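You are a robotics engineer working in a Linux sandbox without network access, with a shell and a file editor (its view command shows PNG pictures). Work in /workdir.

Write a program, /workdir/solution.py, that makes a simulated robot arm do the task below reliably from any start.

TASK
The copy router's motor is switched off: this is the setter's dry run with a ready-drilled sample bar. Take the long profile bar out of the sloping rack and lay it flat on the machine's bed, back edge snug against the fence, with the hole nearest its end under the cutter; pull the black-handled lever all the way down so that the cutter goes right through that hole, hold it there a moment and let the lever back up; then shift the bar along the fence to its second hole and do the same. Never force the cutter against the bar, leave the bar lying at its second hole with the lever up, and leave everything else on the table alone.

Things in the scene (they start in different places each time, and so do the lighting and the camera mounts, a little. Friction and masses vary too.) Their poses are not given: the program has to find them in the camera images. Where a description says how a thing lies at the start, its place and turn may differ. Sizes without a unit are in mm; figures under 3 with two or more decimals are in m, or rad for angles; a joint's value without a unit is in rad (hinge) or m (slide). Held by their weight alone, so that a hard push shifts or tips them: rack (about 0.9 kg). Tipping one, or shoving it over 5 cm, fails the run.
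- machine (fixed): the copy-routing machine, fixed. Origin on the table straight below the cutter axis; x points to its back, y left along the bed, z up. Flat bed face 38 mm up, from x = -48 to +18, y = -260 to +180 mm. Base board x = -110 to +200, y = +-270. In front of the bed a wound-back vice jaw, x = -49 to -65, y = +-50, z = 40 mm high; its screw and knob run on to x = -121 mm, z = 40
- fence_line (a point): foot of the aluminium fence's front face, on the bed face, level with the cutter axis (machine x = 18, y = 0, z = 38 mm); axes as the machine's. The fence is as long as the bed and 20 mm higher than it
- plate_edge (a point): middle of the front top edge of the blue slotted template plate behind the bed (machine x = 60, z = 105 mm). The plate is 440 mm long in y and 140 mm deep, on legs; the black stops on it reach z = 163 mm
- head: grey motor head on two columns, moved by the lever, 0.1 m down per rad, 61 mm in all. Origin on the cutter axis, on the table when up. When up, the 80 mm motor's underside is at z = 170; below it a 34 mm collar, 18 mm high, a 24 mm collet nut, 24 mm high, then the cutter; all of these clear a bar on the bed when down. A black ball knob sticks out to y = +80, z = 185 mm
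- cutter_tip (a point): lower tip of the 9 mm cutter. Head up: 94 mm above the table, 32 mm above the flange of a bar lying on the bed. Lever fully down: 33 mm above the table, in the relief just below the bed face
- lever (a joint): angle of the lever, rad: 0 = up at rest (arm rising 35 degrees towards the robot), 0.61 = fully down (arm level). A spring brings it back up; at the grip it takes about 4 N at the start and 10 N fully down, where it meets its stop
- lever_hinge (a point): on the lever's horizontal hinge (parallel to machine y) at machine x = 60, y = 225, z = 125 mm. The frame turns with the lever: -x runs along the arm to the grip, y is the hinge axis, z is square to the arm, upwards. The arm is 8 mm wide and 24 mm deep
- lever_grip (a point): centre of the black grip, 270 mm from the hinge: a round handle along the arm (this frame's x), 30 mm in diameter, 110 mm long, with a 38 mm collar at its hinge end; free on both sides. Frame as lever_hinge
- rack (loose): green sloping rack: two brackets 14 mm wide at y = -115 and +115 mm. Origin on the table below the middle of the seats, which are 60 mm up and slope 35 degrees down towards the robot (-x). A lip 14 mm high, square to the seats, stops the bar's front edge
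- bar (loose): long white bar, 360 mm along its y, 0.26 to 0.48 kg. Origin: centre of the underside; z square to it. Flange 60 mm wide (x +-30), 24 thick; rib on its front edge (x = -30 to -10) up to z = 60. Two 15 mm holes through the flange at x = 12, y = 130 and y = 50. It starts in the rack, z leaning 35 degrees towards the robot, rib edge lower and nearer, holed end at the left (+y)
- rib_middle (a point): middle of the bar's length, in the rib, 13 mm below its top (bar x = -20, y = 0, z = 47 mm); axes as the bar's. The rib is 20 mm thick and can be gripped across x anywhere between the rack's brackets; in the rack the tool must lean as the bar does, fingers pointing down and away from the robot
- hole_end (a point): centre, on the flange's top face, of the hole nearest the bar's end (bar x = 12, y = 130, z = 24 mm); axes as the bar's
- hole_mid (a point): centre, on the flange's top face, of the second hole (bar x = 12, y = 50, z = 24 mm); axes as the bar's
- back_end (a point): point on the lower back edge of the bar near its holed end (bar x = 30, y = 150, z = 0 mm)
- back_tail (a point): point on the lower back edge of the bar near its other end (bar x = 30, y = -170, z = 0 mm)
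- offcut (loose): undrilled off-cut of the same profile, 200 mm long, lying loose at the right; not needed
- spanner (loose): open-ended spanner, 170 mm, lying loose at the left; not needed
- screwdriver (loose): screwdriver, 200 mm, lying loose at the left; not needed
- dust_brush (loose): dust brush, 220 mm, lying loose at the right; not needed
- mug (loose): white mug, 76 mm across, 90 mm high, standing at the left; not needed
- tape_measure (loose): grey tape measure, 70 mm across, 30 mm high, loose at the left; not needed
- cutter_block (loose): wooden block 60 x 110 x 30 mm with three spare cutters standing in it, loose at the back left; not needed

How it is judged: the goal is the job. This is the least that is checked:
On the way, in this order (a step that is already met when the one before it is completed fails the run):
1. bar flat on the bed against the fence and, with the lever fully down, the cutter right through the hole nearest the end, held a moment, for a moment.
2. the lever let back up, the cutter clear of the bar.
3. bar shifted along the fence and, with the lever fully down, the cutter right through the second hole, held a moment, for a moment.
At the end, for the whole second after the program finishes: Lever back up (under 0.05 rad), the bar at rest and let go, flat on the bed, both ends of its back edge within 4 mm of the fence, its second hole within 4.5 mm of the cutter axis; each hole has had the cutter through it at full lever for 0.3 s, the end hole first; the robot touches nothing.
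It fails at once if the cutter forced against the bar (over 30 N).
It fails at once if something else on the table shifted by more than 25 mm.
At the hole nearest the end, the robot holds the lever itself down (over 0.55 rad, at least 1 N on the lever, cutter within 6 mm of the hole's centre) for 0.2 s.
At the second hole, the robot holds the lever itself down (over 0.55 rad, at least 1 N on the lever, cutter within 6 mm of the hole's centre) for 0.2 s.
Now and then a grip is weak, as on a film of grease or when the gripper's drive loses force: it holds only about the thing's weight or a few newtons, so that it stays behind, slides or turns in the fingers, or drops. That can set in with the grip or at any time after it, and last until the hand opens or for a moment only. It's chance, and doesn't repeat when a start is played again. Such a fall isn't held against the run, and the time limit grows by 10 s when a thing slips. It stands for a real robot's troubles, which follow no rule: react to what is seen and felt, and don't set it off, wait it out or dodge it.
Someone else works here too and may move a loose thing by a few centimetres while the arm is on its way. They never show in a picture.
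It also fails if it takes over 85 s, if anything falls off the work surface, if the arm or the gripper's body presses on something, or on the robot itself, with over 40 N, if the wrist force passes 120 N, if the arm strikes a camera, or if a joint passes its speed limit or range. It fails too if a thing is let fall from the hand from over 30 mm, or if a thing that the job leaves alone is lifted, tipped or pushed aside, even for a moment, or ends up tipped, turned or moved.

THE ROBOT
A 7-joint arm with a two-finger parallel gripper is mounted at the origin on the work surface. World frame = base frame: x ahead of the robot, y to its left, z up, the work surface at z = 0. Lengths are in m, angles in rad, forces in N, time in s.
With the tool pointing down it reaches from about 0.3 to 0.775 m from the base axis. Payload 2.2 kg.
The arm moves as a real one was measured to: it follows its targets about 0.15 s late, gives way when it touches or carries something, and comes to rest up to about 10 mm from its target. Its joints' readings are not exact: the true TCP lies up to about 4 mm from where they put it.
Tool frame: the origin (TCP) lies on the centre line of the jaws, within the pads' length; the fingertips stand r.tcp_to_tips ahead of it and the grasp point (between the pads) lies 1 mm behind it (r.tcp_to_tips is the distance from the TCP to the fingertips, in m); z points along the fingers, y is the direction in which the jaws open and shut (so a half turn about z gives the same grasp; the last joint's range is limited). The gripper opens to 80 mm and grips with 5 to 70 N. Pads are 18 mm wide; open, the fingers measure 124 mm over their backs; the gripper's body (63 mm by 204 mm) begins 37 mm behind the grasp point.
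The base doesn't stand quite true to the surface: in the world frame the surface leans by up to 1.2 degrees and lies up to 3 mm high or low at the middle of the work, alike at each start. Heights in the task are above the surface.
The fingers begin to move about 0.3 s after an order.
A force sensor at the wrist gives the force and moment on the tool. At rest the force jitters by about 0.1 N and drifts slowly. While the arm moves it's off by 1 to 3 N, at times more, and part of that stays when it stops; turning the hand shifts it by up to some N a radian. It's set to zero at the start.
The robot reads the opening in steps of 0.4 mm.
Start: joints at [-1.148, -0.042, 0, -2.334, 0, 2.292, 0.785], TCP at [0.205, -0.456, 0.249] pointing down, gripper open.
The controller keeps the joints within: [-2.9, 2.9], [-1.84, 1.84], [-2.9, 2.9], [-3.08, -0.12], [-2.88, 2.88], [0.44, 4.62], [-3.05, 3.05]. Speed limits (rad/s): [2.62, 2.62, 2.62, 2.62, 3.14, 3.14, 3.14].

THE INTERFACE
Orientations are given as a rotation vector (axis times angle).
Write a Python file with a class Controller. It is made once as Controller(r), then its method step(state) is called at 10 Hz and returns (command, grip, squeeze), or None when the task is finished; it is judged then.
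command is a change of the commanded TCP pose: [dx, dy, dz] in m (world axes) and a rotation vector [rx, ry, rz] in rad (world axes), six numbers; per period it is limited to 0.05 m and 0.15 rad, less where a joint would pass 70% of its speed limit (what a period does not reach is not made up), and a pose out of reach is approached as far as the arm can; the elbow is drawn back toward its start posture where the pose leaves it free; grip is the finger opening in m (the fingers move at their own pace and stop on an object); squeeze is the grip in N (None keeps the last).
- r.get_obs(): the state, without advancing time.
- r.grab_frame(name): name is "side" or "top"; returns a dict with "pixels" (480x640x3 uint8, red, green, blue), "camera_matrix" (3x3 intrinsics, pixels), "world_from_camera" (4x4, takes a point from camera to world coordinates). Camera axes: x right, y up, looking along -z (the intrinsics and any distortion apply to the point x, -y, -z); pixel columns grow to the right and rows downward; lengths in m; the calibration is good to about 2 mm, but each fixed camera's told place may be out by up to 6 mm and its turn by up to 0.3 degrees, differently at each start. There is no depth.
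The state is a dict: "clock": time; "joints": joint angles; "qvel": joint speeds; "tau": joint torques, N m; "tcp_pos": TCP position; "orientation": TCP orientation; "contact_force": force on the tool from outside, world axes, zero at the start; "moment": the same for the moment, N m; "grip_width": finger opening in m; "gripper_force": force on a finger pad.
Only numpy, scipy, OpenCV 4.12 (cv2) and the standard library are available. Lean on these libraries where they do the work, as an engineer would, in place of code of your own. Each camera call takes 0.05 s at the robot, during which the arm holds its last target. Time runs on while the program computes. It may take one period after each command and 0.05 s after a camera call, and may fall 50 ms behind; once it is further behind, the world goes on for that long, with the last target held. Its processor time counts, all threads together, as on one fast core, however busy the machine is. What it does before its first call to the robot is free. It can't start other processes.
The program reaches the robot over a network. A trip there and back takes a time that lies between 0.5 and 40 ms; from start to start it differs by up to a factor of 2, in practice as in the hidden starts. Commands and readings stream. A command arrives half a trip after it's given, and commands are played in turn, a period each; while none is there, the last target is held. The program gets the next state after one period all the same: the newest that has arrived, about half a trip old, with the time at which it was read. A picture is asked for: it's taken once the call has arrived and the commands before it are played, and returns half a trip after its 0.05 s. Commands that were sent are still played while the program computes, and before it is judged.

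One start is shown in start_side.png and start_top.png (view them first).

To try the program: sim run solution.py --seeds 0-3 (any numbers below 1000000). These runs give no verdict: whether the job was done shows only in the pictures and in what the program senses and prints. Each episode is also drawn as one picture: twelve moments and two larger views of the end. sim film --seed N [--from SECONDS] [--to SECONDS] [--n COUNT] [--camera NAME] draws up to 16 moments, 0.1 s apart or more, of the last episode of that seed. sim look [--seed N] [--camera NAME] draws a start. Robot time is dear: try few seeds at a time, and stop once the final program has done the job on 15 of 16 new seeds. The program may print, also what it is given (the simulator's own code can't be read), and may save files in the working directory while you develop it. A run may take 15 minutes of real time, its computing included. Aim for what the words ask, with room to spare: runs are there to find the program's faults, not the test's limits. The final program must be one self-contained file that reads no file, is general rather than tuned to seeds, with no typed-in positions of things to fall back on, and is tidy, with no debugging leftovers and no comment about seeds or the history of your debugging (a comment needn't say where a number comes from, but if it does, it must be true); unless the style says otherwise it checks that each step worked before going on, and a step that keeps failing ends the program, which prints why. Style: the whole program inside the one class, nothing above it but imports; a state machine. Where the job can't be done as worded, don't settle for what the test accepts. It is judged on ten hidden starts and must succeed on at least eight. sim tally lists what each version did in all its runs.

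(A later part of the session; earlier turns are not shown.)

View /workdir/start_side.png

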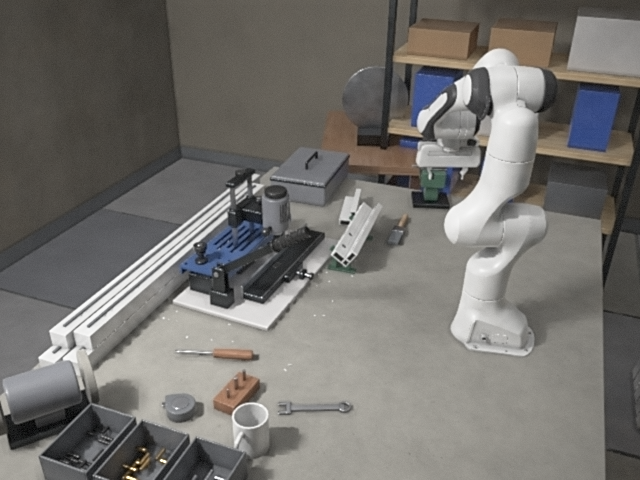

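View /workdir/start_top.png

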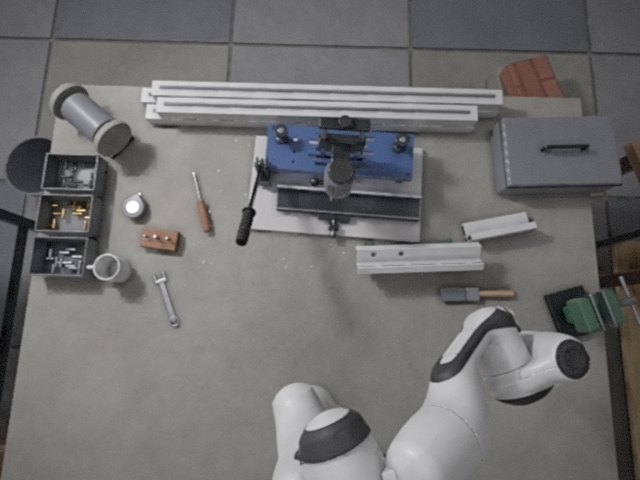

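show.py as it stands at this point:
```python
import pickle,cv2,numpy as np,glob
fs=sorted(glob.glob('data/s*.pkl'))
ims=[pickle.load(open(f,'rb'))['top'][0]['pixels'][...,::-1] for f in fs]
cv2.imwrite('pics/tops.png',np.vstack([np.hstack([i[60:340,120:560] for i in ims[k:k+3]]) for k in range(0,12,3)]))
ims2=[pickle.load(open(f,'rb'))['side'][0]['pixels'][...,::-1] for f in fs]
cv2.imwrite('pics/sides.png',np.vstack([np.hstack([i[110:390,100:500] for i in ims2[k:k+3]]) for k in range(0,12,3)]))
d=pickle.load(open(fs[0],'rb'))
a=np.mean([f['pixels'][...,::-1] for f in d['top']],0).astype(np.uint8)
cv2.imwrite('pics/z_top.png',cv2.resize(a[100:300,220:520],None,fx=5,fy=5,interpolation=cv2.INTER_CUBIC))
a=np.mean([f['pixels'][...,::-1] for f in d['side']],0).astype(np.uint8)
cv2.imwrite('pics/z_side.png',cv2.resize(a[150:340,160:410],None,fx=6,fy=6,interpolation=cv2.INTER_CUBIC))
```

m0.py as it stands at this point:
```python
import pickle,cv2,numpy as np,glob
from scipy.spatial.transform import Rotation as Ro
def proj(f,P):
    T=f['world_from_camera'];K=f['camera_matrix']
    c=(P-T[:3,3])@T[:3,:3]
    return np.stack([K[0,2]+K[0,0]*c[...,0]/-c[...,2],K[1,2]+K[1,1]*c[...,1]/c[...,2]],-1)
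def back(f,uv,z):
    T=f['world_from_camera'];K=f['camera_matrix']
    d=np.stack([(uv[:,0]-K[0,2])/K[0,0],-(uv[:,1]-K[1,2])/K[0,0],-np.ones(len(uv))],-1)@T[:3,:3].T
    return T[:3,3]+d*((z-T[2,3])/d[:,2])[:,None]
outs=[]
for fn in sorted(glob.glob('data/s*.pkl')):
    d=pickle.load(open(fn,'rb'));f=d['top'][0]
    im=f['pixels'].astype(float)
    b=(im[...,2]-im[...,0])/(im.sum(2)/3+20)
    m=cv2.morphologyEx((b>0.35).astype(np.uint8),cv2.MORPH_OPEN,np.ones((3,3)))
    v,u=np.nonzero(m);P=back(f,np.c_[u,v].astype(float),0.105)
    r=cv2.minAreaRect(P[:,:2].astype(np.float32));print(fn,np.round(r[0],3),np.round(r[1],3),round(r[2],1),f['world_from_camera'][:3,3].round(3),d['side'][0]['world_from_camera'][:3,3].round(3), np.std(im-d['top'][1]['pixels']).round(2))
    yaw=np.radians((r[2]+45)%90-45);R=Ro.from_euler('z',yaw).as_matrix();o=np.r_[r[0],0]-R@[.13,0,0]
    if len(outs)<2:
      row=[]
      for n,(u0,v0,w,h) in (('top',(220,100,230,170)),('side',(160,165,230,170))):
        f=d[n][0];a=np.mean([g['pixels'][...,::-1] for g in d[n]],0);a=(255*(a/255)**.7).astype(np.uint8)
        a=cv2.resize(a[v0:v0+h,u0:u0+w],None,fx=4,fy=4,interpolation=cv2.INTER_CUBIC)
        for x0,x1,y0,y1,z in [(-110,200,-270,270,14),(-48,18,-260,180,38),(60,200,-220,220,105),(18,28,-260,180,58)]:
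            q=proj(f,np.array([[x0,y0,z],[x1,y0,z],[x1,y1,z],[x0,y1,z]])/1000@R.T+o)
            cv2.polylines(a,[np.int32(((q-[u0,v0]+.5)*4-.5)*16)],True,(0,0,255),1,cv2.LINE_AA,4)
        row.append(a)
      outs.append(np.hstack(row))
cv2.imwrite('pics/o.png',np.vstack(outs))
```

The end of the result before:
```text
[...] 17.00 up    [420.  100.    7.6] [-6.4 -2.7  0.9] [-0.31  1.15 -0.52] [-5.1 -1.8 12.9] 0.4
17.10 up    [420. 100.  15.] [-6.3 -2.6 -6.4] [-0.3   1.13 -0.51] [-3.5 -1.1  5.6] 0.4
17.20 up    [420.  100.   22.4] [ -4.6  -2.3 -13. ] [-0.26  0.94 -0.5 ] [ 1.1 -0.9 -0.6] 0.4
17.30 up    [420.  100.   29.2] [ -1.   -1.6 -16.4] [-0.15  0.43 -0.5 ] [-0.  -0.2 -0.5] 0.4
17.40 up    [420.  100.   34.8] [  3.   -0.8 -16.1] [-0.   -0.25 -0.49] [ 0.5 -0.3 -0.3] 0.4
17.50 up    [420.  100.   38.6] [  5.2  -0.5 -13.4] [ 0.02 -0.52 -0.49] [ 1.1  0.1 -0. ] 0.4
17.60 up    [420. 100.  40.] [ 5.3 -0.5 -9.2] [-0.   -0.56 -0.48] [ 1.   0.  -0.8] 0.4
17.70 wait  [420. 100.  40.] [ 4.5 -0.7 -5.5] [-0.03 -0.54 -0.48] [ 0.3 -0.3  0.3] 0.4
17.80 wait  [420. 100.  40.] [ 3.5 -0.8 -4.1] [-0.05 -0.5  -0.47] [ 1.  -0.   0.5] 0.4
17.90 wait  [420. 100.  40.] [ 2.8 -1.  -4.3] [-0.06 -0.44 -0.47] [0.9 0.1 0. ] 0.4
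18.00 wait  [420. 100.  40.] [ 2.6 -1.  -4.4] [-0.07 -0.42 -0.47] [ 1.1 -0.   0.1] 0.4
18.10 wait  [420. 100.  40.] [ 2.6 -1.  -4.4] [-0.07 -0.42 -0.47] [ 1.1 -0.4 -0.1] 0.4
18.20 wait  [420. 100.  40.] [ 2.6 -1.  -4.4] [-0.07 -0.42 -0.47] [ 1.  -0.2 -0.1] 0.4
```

```bash
cd /workdir; cat > part_head.py <<'E'
import cv2
import numpy as np
from scipy.interpolate import PchipInterpolator
from scipy.optimize import least_squares
from scipy.spatial.transform import Rotation


class Controller:
    """Dry run on the copy router: a state machine around a two-camera edge tracker.

    Poses are 4x4 matrices in metres. Each state is a generator that yields once
    per control period and returns the name of the next state.
    """

    class Fault(Exception):
        """A step did not work; the state machine recovers or gives up."""

    MM = 0.001
    PERIOD = 0.1
    CAMERAS = ("top", "side")

    # Machine frame.
    BED_Z = 0.038
    PLATE_CENTRE = (0.130, 0.0, 0.105)
    HINGE = (0.060, 0.225, 0.125)
    LEVER_ARM = 0.270
    LEVER_TRAVEL = 0.61
    CUTTER_AT_FLANGE = 0.32  # lever angle at which the cutter enters the hole
    SEATED_X = -0.012  # origin of a bar that lies against the fence
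    HAND_Y = -0.130  # a hand on the rib keeps to the right of this, clear of the motor
    # Outline edges in mm: cameras that see it, ends, direction of the brighter side.
    MACHINE_EDGES = (
        ("top", (-110, -265, 10), (-110, -30, 10), (1, 0, 0)),  # base board
        ("top", (-110, 30, 10), (-110, 190, 10), (1, 0, 0)),
        ("top", (-105, -270, 13), (195, -270, 13), (0, 1, 0)),
        ("top", (120, 270, 13), (195, 270, 13), (0, -1, 0)),
        ("side", (-105, 270, 0), (195, 270, 0), (0, 0, 1)),
        ("side", (-110, 50, 4), (-110, 265, 4), (0, 0, 1)),
        ("side", (-105, -270, 13), (-65, -270, 13), (0, 1, 0)),
        ("top", (-42, 180, 38), (12, 180, 38), (0, 1, 0)),  # bed
        ("top side", (-42, -260, 38), (12, -260, 38), (0, -1, 0)),
        ("top side", (-48, 60, 13), (-48, 175, 13), (0, 0, -1)),
        ("top side", (-48, -255, 13), (-48, -70, 13), (0, 0, -1)),
        ("side", (-45, 180, 13), (15, 180, 13), (0, 0, -1)),
        ("top", (120, 220, 105), (195, 220, 105), (0, 1, 0)),  # template plate
        ("top", (65, -220, 105), (195, -220, 105), (0, -1, 0)),
        ("top", (200, -150, 105), (200, -90, 105), (1, 0, 0)),
        ("top", (200, 90, 105), (200, 150, 105), (1, 0, 0)),
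        ("side", (200, -40, 105), (200, 150, 105), (1, 0, 0)),
    )
    # Boxes in mm that can hide the bar: bed, fence, motor, collet, ball knob.
    MACHINE_BOXES = (
        ((-48, -260, 0), (18, 180, 30)),
        ((22, -260, 0), (30, 180, 56)),
        ((-42, -44, 165), (44, 44, 310)),
        ((-14, -14, 94), (14, 14, 170)),
        ((-14, 40, 170), (14, 94, 200)),
    )

    # Bar frame.
    PROFILE = ((-30, 0), (30, 0), (30, 24), (-10, 24), (-10, 60), (-30, 60))  # x, z in mm
    BAR_BOXES = (((-30, -180, 0), (30, 180, 24)), ((-30, -180, 0), (-10, 180, 60)))
    CHAMBERS = ((10, 12), (-20, 12), (-20, 41))  # dark openings in the end faces; x, z in mm
    HALF_LENGTH = 0.180
    HOLES_Y = (0.130, 0.050)
    HOLE_X, FLANGE_Z = 0.012, 0.024
    RIB_X, GRASP_Z = -0.020, 0.041
    RACK_SLOPE = np.radians(35)
    RACK_Z = 0.060

    # Arm: modified Denavit-Hartenberg rows (a, d, alpha), used to tell what the arm hides.
    LINKS = ((0, 0.333, 0), (0, 0, -90), (0, 0.316, 90), (0.0825, 0, 90),
             (-0.0825, 0.384, -90), (0, 0, 90), (0.088, 0, 90))

E
cat > part_vis.py <<'E'
    # ------------------------------------------------------------------ geometry

    @staticmethod
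    def pose(position=(0, 0, 0), rotvec=(0, 0, 0)):
        T = np.eye(4)
        T[:3, :3] = cv2.Rodrigues(np.array(rotvec, float))[0]
        T[:3, 3] = position
        return T

    @staticmethod
    def apply(T, points):
        return np.asarray(points) @ T[:3, :3].T + T[:3, 3]

    @staticmethod
    def difference(A, B):
        """Shift and rotation vector, in world axes, that take pose B to pose A."""
        turn = Rotation.from_matrix(A[:3, :3] @ B[:3, :3].T).as_rotvec()
        return np.r_[A[:3, 3] - B[:3, 3], turn]

    def moved(self, T, shift, turn=(0, 0, 0)):
        """Pose T shifted, and turned about its own origin, in world axes."""
        result = self.pose(T[:3, 3] + shift, turn)
        result[:3, :3] = result[:3, :3] @ T[:3, :3]
        return result

    def on_machine(self, T):
        return np.linalg.inv(self.machine) @ T

    # -------------------------------------------------------------------- vision

    def take_pictures(self, count=1):
        """Average a few frames per camera; keep light-linear and logarithmic greys."""
        for name in self.CAMERAS:
            frames = [self.robot.grab_frame(name) for _ in range(count)]
            rgb = sum(f["pixels"].astype(np.float32) for f in frames) / count
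            grey = cv2.cvtColor(rgb, cv2.COLOR_RGB2GRAY)
            view = self.views.setdefault(
                name, {"K": frames[0]["camera_matrix"], "pose": frames[0]["world_from_camera"]})
            view["rgb"] = rgb
            view["linear"] = cv2.GaussianBlur(cv2.pow(grey / 255, 2.0), (0, 0), 0.6)
            view["log"] = cv2.GaussianBlur(cv2.log(grey + 30), (0, 0), 0.9)

    @staticmethod
    def project(view, points):
        local = (points - view["pose"][:3, 3]) @ view["pose"][:3, :3]
        return view["K"][:2, 2] + view["K"][0, 0] * local[..., :2] * (-1, 1) / local[..., 2:]

    @staticmethod
    def sample(image, pixels):
        grid = pixels.astype(np.float32).reshape(len(pixels), -1, 2)
        values = cv2.remap(image, grid, None, cv2.INTER_CUBIC, borderMode=cv2.BORDER_REPLICATE)
        return values.reshape(pixels.shape[:-1])

    def edge_pixels(self, view, T, points, along, bright):
        """Pixels of edge points of a body at T, and image normals towards the bright side."""
        pixels = self.project(view, self.apply(T, points))
        tangent = self.project(view, self.apply(T, points + self.MM * along)) - pixels
        side = self.project(view, self.apply(T, points + self.MM * bright)) - pixels
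        normals = tangent[:, ::-1] * (1, -1) / np.linalg.norm(tangent, axis=1, keepdims=True)
        return pixels, normals * np.sign((side * normals).sum(1, keepdims=True))

    def contrast(self, view, pixels, normals):
        """Saturated brightness step, -1 to 1, across each edge point."""
        step = self.sample(view["log"], pixels + normals) - self.sample(view["log"], pixels - normals)
        return np.tanh(step / 0.08)

    def snap(self, view, pixels, normals, reach):
        """Move edge points along their normals to the steepest rise; flag those that found one."""
        offsets = np.arange(-reach, reach + 0.01, 0.1)
        across = normals[:, None]
        line = pixels[:, None] + offsets[:, None] * across
        high = self.sample(view["linear"], line + 0.7 * across)
        low = self.sample(view["linear"], line - 0.7 * across)
        best = np.arange(len(pixels)), (high - low).argmax(1)
        found = (best[1] > 0) & (best[1] < len(offsets) - 1) & (high[best] > 1.10 * low[best])
        return line[best], found

    @staticmethod
    def soften(errors):
        """Pixel errors as residuals that give outliers little say."""
        return errors / (1 + (errors / 0.5) ** 2) ** 0.35

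    def guess_machine(self):
        """Rough machine pose from the blue template plate, or None."""
        view = self.views["top"]
        rgb, K, camera = view["rgb"], view["K"], view["pose"]
        blue = ((rgb[..., 2] - rgb[..., 0]) > 0.28 * (rgb.mean(2) + 20)).astype(np.uint8)
        blue = cv2.morphologyEx(blue, cv2.MORPH_OPEN, np.ones((3, 3)))
        count, labels = cv2.connectedComponents(cv2.dilate(blue, np.ones((15, 41))))
        for label in range(1, count):
            v, u = np.nonzero((labels == label) & (blue > 0))
            rays = np.c_[u - K[0, 2], K[1, 2] - v, np.full(len(u), -K[0, 0])] @ camera[:3, :3].T
            points = camera[:3, 3] + rays * (self.PLATE_CENTRE[2] - camera[2, 3]) / rays[:, 2:]
            centre, size, angle = cv2.minAreaRect(points[:, :2].astype(np.float32))
            if 0.38 < max(size) < 0.48 and 0.09 < min(size) < 0.18:
                yaw = np.radians((angle + 45) % 90 - 45)
                return self.pose((*centre, 0), (0, 0, yaw)) @ self.pose((-self.PLATE_CENTRE[0], 0, 0))
        return None

    def fit_machine(self, guess):
        """Fit the machine's pose together with the small errors of both camera mounts."""
        models = []
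        for name in self.CAMERAS:
            rows = []
            for cameras, a, b, bright in self.MACHINE_EDGES:
                if name in cameras:
                    length = np.linalg.norm(np.subtract(b, a))
                    rows += [(p * self.MM, np.subtract(b, a) / length, bright)
                             for p in np.linspace(a, b, int(min(length / 4, 25)))]
            models.append(np.array(rows).transpose(1, 0, 2))
        spread = np.r_[0.05, 0.05, 0.006, 0.01, 0.01, 0.1, [0.003] * 12]

        def unpack(x):
            views = [{**self.views[name], "pose": self.views[name]["pose"] @ self.pose(e[:3], e[3:])}
                     for name, e in zip(self.CAMERAS, x[6:].reshape(2, 6))]
            return guess @ self.pose(x[:3], x[3:6]), views

        def errors(x):
            T, views = unpack(x)
            return np.concatenate([((self.project(view, self.apply(T, points)) - seen) * normals).sum(1)
                                   for view, (points, seen, normals) in zip(views, matches)])

        x = np.zeros(18)
        shifts = np.mgrid[-10:11, -10:11].reshape(2, -1).T[:, None]
        for stage, reach in enumerate((2.5, 2.0, 1.5)):
            T, views = unpack(x)
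            matches = []
            for view, model in zip(views, models):
                pixels, normals = self.edge_pixels(view, T, *model)
                if stage == 0:
                    pixels = pixels + shifts[self.contrast(view, pixels + shifts, normals).mean(1).argmax()]
                seen, found = self.snap(view, pixels, normals, reach)
                matches.append((model[0][found], seen[found], normals[found]))
            x = least_squares(lambda x: np.r_[self.soften(errors(x)), x / spread], x,
                              x_scale=spread, ftol=1e-4).x
        if (np.abs(errors(x)) < 0.8).sum() < 0.5 * sum(model.shape[1] for model in models):
            return None
        T, views = unpack(x)
        self.views = dict(zip(self.CAMERAS, views))
        return T

    def model_bar(self):
        """Points on the bar's outer edges with the edge direction and both face normals."""
        corners = np.insert(np.array(self.PROFILE) * self.MM, 1, 0, axis=1)
        sides = np.roll(corners, -1, axis=0) - corners
        lengths = np.linalg.norm(sides, axis=1)
        sides /= lengths[:, None]
        y = np.array((0.0, 1.0, 0.0))
        faces = np.cross(y, sides)
        rows = []
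        for i, corner in enumerate(corners):
            if np.cross(faces[i], faces[i - 1])[1] > 0:
                rows += [(corner + s * y, y, faces[i - 1], faces[i]) for s in np.linspace(-0.172, 0.172, 30)]
            for end in (-1, 1):
                rows += [(corner + s * sides[i] + end * self.HALF_LENGTH * y, sides[i], end * y, faces[i])
                         for s in np.arange(0.004, lengths[i] - 0.003, 0.003)]
        edges = np.array(rows).transpose(1, 0, 2)
        spots = [((self.HOLE_X, hole, self.FLANGE_Z), (0, 0, 1)) for hole in self.HOLES_Y]
        spots += [((x * self.MM, end * self.HALF_LENGTH, z * self.MM), end * y)
                  for x, z in self.CHAMBERS for end in (-1, 1)]
        return edges, np.array(spots).transpose(1, 0, 2)

    def arm_spheres(self):
        """Centres and radii of spheres that cover the arm and the hand."""
        T, joints = np.eye(4), []
        for (a, d, alpha), angle in zip(self.LINKS, self.state["joints"]):
            T = T @ self.pose((a, 0, 0), (np.radians(alpha), 0, 0)) @ self.pose((0, 0, d), (0, 0, angle))
            joints.append(T[:3, 3])
        wrist = self.apply(self.tcp, (0, 0, -0.12))
        runs = ((joints[1], joints[3], 0.085), (joints[3], joints[4], 0.085), (joints[4], joints[6], 0.07),
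                (joints[6], wrist, 0.055),
                (*self.apply(self.tcp, ((0, -0.075, -0.07), (0, 0.075, -0.07))), 0.045),
                (*self.apply(self.tcp, ((0, -0.035, -0.015), (0, 0.035, -0.015))), 0.02))
        return (np.concatenate([np.linspace(a, b, 7) for a, b, _ in runs]),
                np.repeat([radius for _, _, radius in runs], 7))

    def behind_boxes(self, T, boxes, eye, points, shrink=0.0):
        """Which world points are hidden from the eye by boxes given in frame T."""
        inverse = np.linalg.inv(T)
        start = self.apply(inverse, points)
        ray = self.apply(inverse, eye) - start + 1e-9
        low, high = np.array(boxes).transpose(1, 0, 2)[:, :, None] * self.MM
        a, b = (low + shrink - start) / ray, (high - shrink - start) / ray
        return (np.maximum(np.minimum(a, b).max(2), 0) < np.maximum(a, b).min(2)).any(0)

    def in_sight(self, view, bar, points):
        """Which points of the bar neither the bar, the machine nor the arm hides."""
        eye, points = view["pose"][:3, 3], self.apply(bar, points)
        rays = (points - eye) / np.linalg.norm(points - eye, axis=1, keepdims=True)
        centres, radii = self.spheres
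        depth = rays @ (centres - eye).T
        hidden = ((((centres - eye) ** 2).sum(1) - depth ** 2 < radii ** 2)
                  & (depth < np.linalg.norm(points - eye, axis=1, keepdims=True))).any(1)
        hidden |= self.behind_boxes(bar, self.BAR_BOXES, eye, points, shrink=0.0003)
        return ~(hidden | self.behind_boxes(self.machine, self.MACHINE_BOXES, eye, points))

    def outline(self, view, bar, occlusion=True):
        """Points, directions and inward sides of the bar's outline in one view."""
        points, along, first, second = self.bar_edges
        eye = view["pose"][:3, 3]
        rays = self.apply(np.linalg.inv(bar), eye) - points
        keep = (rays * first).sum(1) * (rays * second).sum(1) < 0
        beyond = self.apply(bar, points + 0.002 * (first + second) - 0.4 * rays)
        keep &= ~self.behind_boxes(bar, self.BAR_BOXES, eye, beyond)
        if occlusion:
            keep &= self.in_sight(view, bar, points)
        return points[keep], along[keep], -(first + second)[keep]

    def fit_bar(self, guess, spread, reaches=(3.0, 2.0, 1.3), cameras=CAMERAS):
        """Refine a bar pose; spread is how far each of its six freedoms is trusted to vary."""
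        def unpack(x):
            return guess @ self.pose(x[:3], x[3:])

        def residuals(x):
            T = unpack(x)
            errors = [((self.project(view, self.apply(T, points)) - seen) * normals).sum(1)
                      for view, points, seen, normals in matches]
            return np.r_[self.soften(np.concatenate(errors)), x / spread]

        x = np.zeros(6)
        for reach in reaches:
            matches = []
            for view in (self.views[name] for name in cameras):
                model = self.outline(view, unpack(x))
                if len(model[0]):
                    pixels, normals = self.edge_pixels(view, unpack(x), *model)
                    seen, found = self.snap(view, pixels, normals, reach)
                    matches.append((view, model[0][found], seen[found], normals[found]))
            if matches:
                x = least_squares(residuals, x, x_scale=spread, ftol=1e-3, max_nfev=12).x
        return unpack(x)

    def darkness(self, view, pixels):
        """How much darker than its surroundings each pixel is, -1 to 1."""
        ring = np.array([(3.3 * np.cos(a), 3.3 * np.sin(a)) for a in np.arange(6) * np.pi / 3])
        around = self.sample(view["log"], pixels[..., None, :] + ring).mean(-1)
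        return np.tanh((around - self.sample(view["log"], pixels)) / 0.12)

    def rate_bar(self, bar):
        """Agreement, up to 1, of the pictures with the bar's long edges, ends and openings."""
        total, weight = 0.0, 0.5
        for view in self.views.values():
            groups = []
            model = self.outline(view, bar)
            if len(model[0]):
                pixels, normals = self.edge_pixels(view, bar, *model)
                seen, found = self.snap(view, pixels, normals, 1.5)
                good = found & (np.linalg.norm(seen - pixels, axis=1) < 0.9)
                lengthwise = np.abs(model[1][:, 1]) > 0.5
                groups += [(good[lengthwise], 1 / 30), (good[~lengthwise], 1 / 35)]
            spots, facing = self.bar_spots
            rays = self.apply(np.linalg.inv(bar), view["pose"][:3, 3]) - spots
            shown = (rays * facing).sum(1) > 0.45 * np.linalg.norm(rays, axis=1)
            shown &= self.in_sight(view, bar, spots)
            if shown.any():
                groups.append((self.darkness(view, self.project(view, self.apply(bar, spots[shown]))), 0.3))
            total += sum(values.sum() * each for values, each in groups)
            weight += sum(len(values) * each for values, each in groups)
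        return total / weight

    def scan(self, bar, shifts, cameras):
        """Coarse agreement of the pictures with the bar at each of many world shifts."""
        score = np.zeros(len(shifts))
        for view in (self.views[name] for name in cameras):
            model = [part[::3] for part in self.outline(view, bar, occlusion=False)]
            normals = self.edge_pixels(view, bar, *model)[1]
            pixels = self.project(view, self.apply(bar, model[0]) + shifts[:, None])
            score += self.contrast(view, pixels, normals).mean(1)
            holes = self.apply(bar, self.bar_spots[0][:2]) + shifts[:, None]
            if bar[2, 2] > 0.5:
                score += 0.15 * self.darkness(view, self.project(view, holes)).mean(1)
        return score

    def search_bar(self, centres, reach, yaw_reach, spread, keep=3):
        """Best pose and its rating among the given poses, each shifted and turned on the table."""
        grid = np.mgrid[-reach[0]:reach[0] + 1e-6:0.006, -reach[1]:reach[1] + 1e-6:0.008, 0:1]
        shifts = grid.reshape(3, -1).T @ self.machine[:3, :3].T
        fits = []
        for centre in centres:
            peaks = []
            for yaw in np.arange(-yaw_reach, yaw_reach + 1e-6, 0.05):
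                turned = self.moved(centre, (0, 0, 0), yaw * self.machine[:3, 2])
                score = self.scan(turned, shifts, ("top",))
                peaks.append((score.max(), self.moved(turned, shifts[score.argmax()])))
            for _, peak in sorted(peaks, key=lambda p: -p[0])[:keep]:
                bar = self.fit_bar(peak, spread)
                fits.append((self.rate_bar(bar), bar))
        return max(fits, key=lambda fit: fit[0])
E
cat > offl.py <<'E'
import pickle,glob,cv2,numpy as np,time
np.set_printoptions(precision=1,suppress=True,linewidth=200)
from scipy.spatial.transform import Rotation
class R:
    tcp_to_tips=.008
    def __init__(s,d): s.d=d;s.k=0
    def grab_frame(s,n): s.k+=1;return s.d[n][s.k%len(s.d[n])]
    def get_obs(s): return s.d['obs']
def draw(c,bar,z=4,size=(170,90),cen=None):
    row=[]
    for n,v in c.views.items():
        u0,v0=np.int32(c.project(v,bar[:3,3] if cen is None else cen)-np.array(size)/2)
        a=cv2.resize(np.uint8(v['rgb'][v0:v0+size[1],u0:u0+size[0],::-1]),None,fx=z,fy=z,interpolation=cv2.INTER_CUBIC)
        for p in c.project(v,c.apply(bar,c.outline(v,bar)[0])): cv2.circle(a,tuple(np.int32(((p-[u0,v0]+.5)*z-.5)*16).tolist()),14,(0,0,255),-1,cv2.LINE_AA,4)
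        row.append(a)
    return np.hstack(row)
def desc(T): return np.r_[T[:3,3]*1e3,Rotation.from_matrix(T[:3,:3]).as_euler('ZXY',degrees=True)]
E
cat > t1.py <<'E'
from offl import *
exec(open('part_head.py').read()+open('part_vis.py').read())
ims=[]
for fn in sorted(glob.glob('data/s*.pkl')):
    d=pickle.load(open(fn,'rb'));c=Controller();c.robot=R(d);c.views={};c.state=d['obs'];c.tcp=c.pose(c.state['tcp_pos'],c.state['orientation'])
    c.bar_edges,c.bar_spots=c.model_bar();c.spheres=c.arm_spheres()
    t=time.process_time();c.take_pictures(2);c.machine=c.fit_machine(c.guess_machine());t1=time.process_time()
    sc,bar=c.search_bar([c.machine@c.pose((-.2,-.1,.06),(0,-c.RACK_SLOPE,0))],(.12,.26),.45,np.array([.02,.02,.02,.01,.01,.1]))
    t2=time.process_time()
    print(desc(c.machine),desc(c.on_machine(bar)),round(sc,2),'%.2f %.2f'%(t1-t,t2-t1),desc(c.on_machine(c.fit_bar(bar,np.array([.02,.02,.02,.2,.2,.2])))))
    ims.append(draw(c,bar,3,(150,100)))
cv2.imwrite('pics/o.png',np.vstack([np.hstack(ims[k:k+2]) for k in range(0,12,2)]))
E
python3 t1.py
```

View /workdir/pics/o.png

```text
[642.2   1.5  -5.5  -3.4   0.1   0.6] [-175.1 -136.8   58.1    5.8   -1.1  -34.7] 0.85 0.32 0.50 [-175.9 -136.8   57.7    6.    -0.7  -33.4]
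[635.2  83.2  -4.8   3.1   0.1   0.4] [-204.8 -210.2   58.9   -6.5   -0.4  -34.9] 0.91 0.31 0.50 [-204.9 -210.3   58.6   -6.6   -0.7  -34.5]
[633.5 -30.7  -2.6  -2.7   0.1   0.6] [-167.8 -166.1   57.4   -2.5   -0.9  -35. ] 0.88 0.15 0.51 [-167.8 -166.1   57.4   -2.5   -1.   -35.1]
[644.5 -93.4  -1.8   0.6  -0.1   0.4] [-215.8 -100.8   58.3    0.2   -0.9  -34.8] 0.93 0.22 0.39 [-216.  -100.9   58.3    0.1   -1.   -34.5]
[650.3  40.1  -9.3  -3.    0.3   0.5] [-187.6 -235.4   60.5    8.4   -1.1  -34.7] 0.89 0.16 0.52 [-188.  -235.4   59.5    8.6   -0.8  -33.6]
[649.8  65.   -5.6  -1.7   0.3  -0.1] [-181.5 -255.1   60.8   10.2   -0.7  -34.9] 0.95 0.10 0.29 [-181.7 -255.1   60.7   10.3   -0.7  -34.4]
[643.8 -17.7  -3.9  -1.6   0.1   0.8] [-195.6 -229.5   57.9    1.5   -0.7  -34.8] 0.92 0.10 0.34 [-195.8 -229.6   57.9    1.4   -1.   -34.5]
[639.6 -91.5  -1.1  -0.5   0.4   0.3] [-206.4  -95.3   56.5  -14.7   -1.5  -35. ] 0.73 0.13 0.34 [-205.7  -95.4   57.1  -14.5   -1.6  -36.7]
[637.2  19.4  -3.5   1.9  -0.1   0.8] [-189.3 -172.5   59.    -6.7   -0.9  -35. ] 0.92 0.15 0.30 [-189.2 -172.5   59.    -6.7   -0.8  -35.2]
[633.5  50.7  -7.2   1.8   0.1   0.2] [-173.6 -261.5   57.8   13.8   -0.3  -35. ] 0.93 0.10 0.27 [-173.7 -261.6   57.8   13.8   -0.3  -34.8]
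[618.   53.1  -4.   -3.    0.3   0.3] [-172.3 -266.    60.6   -1.1   -1.   -34.8] 0.91 0.11 0.33 [-172.4 -266.1   60.4   -1.1   -1.   -34.4]
[646.5 -89.2  -5.8  -2.5   0.1   0.4] [-211.9  -97.2   59.2   -5.2   -0.8  -35. ] 0.95 0.15 0.31 [-211.8  -97.3   59.1   -5.2   -0.9  -35.1]
```

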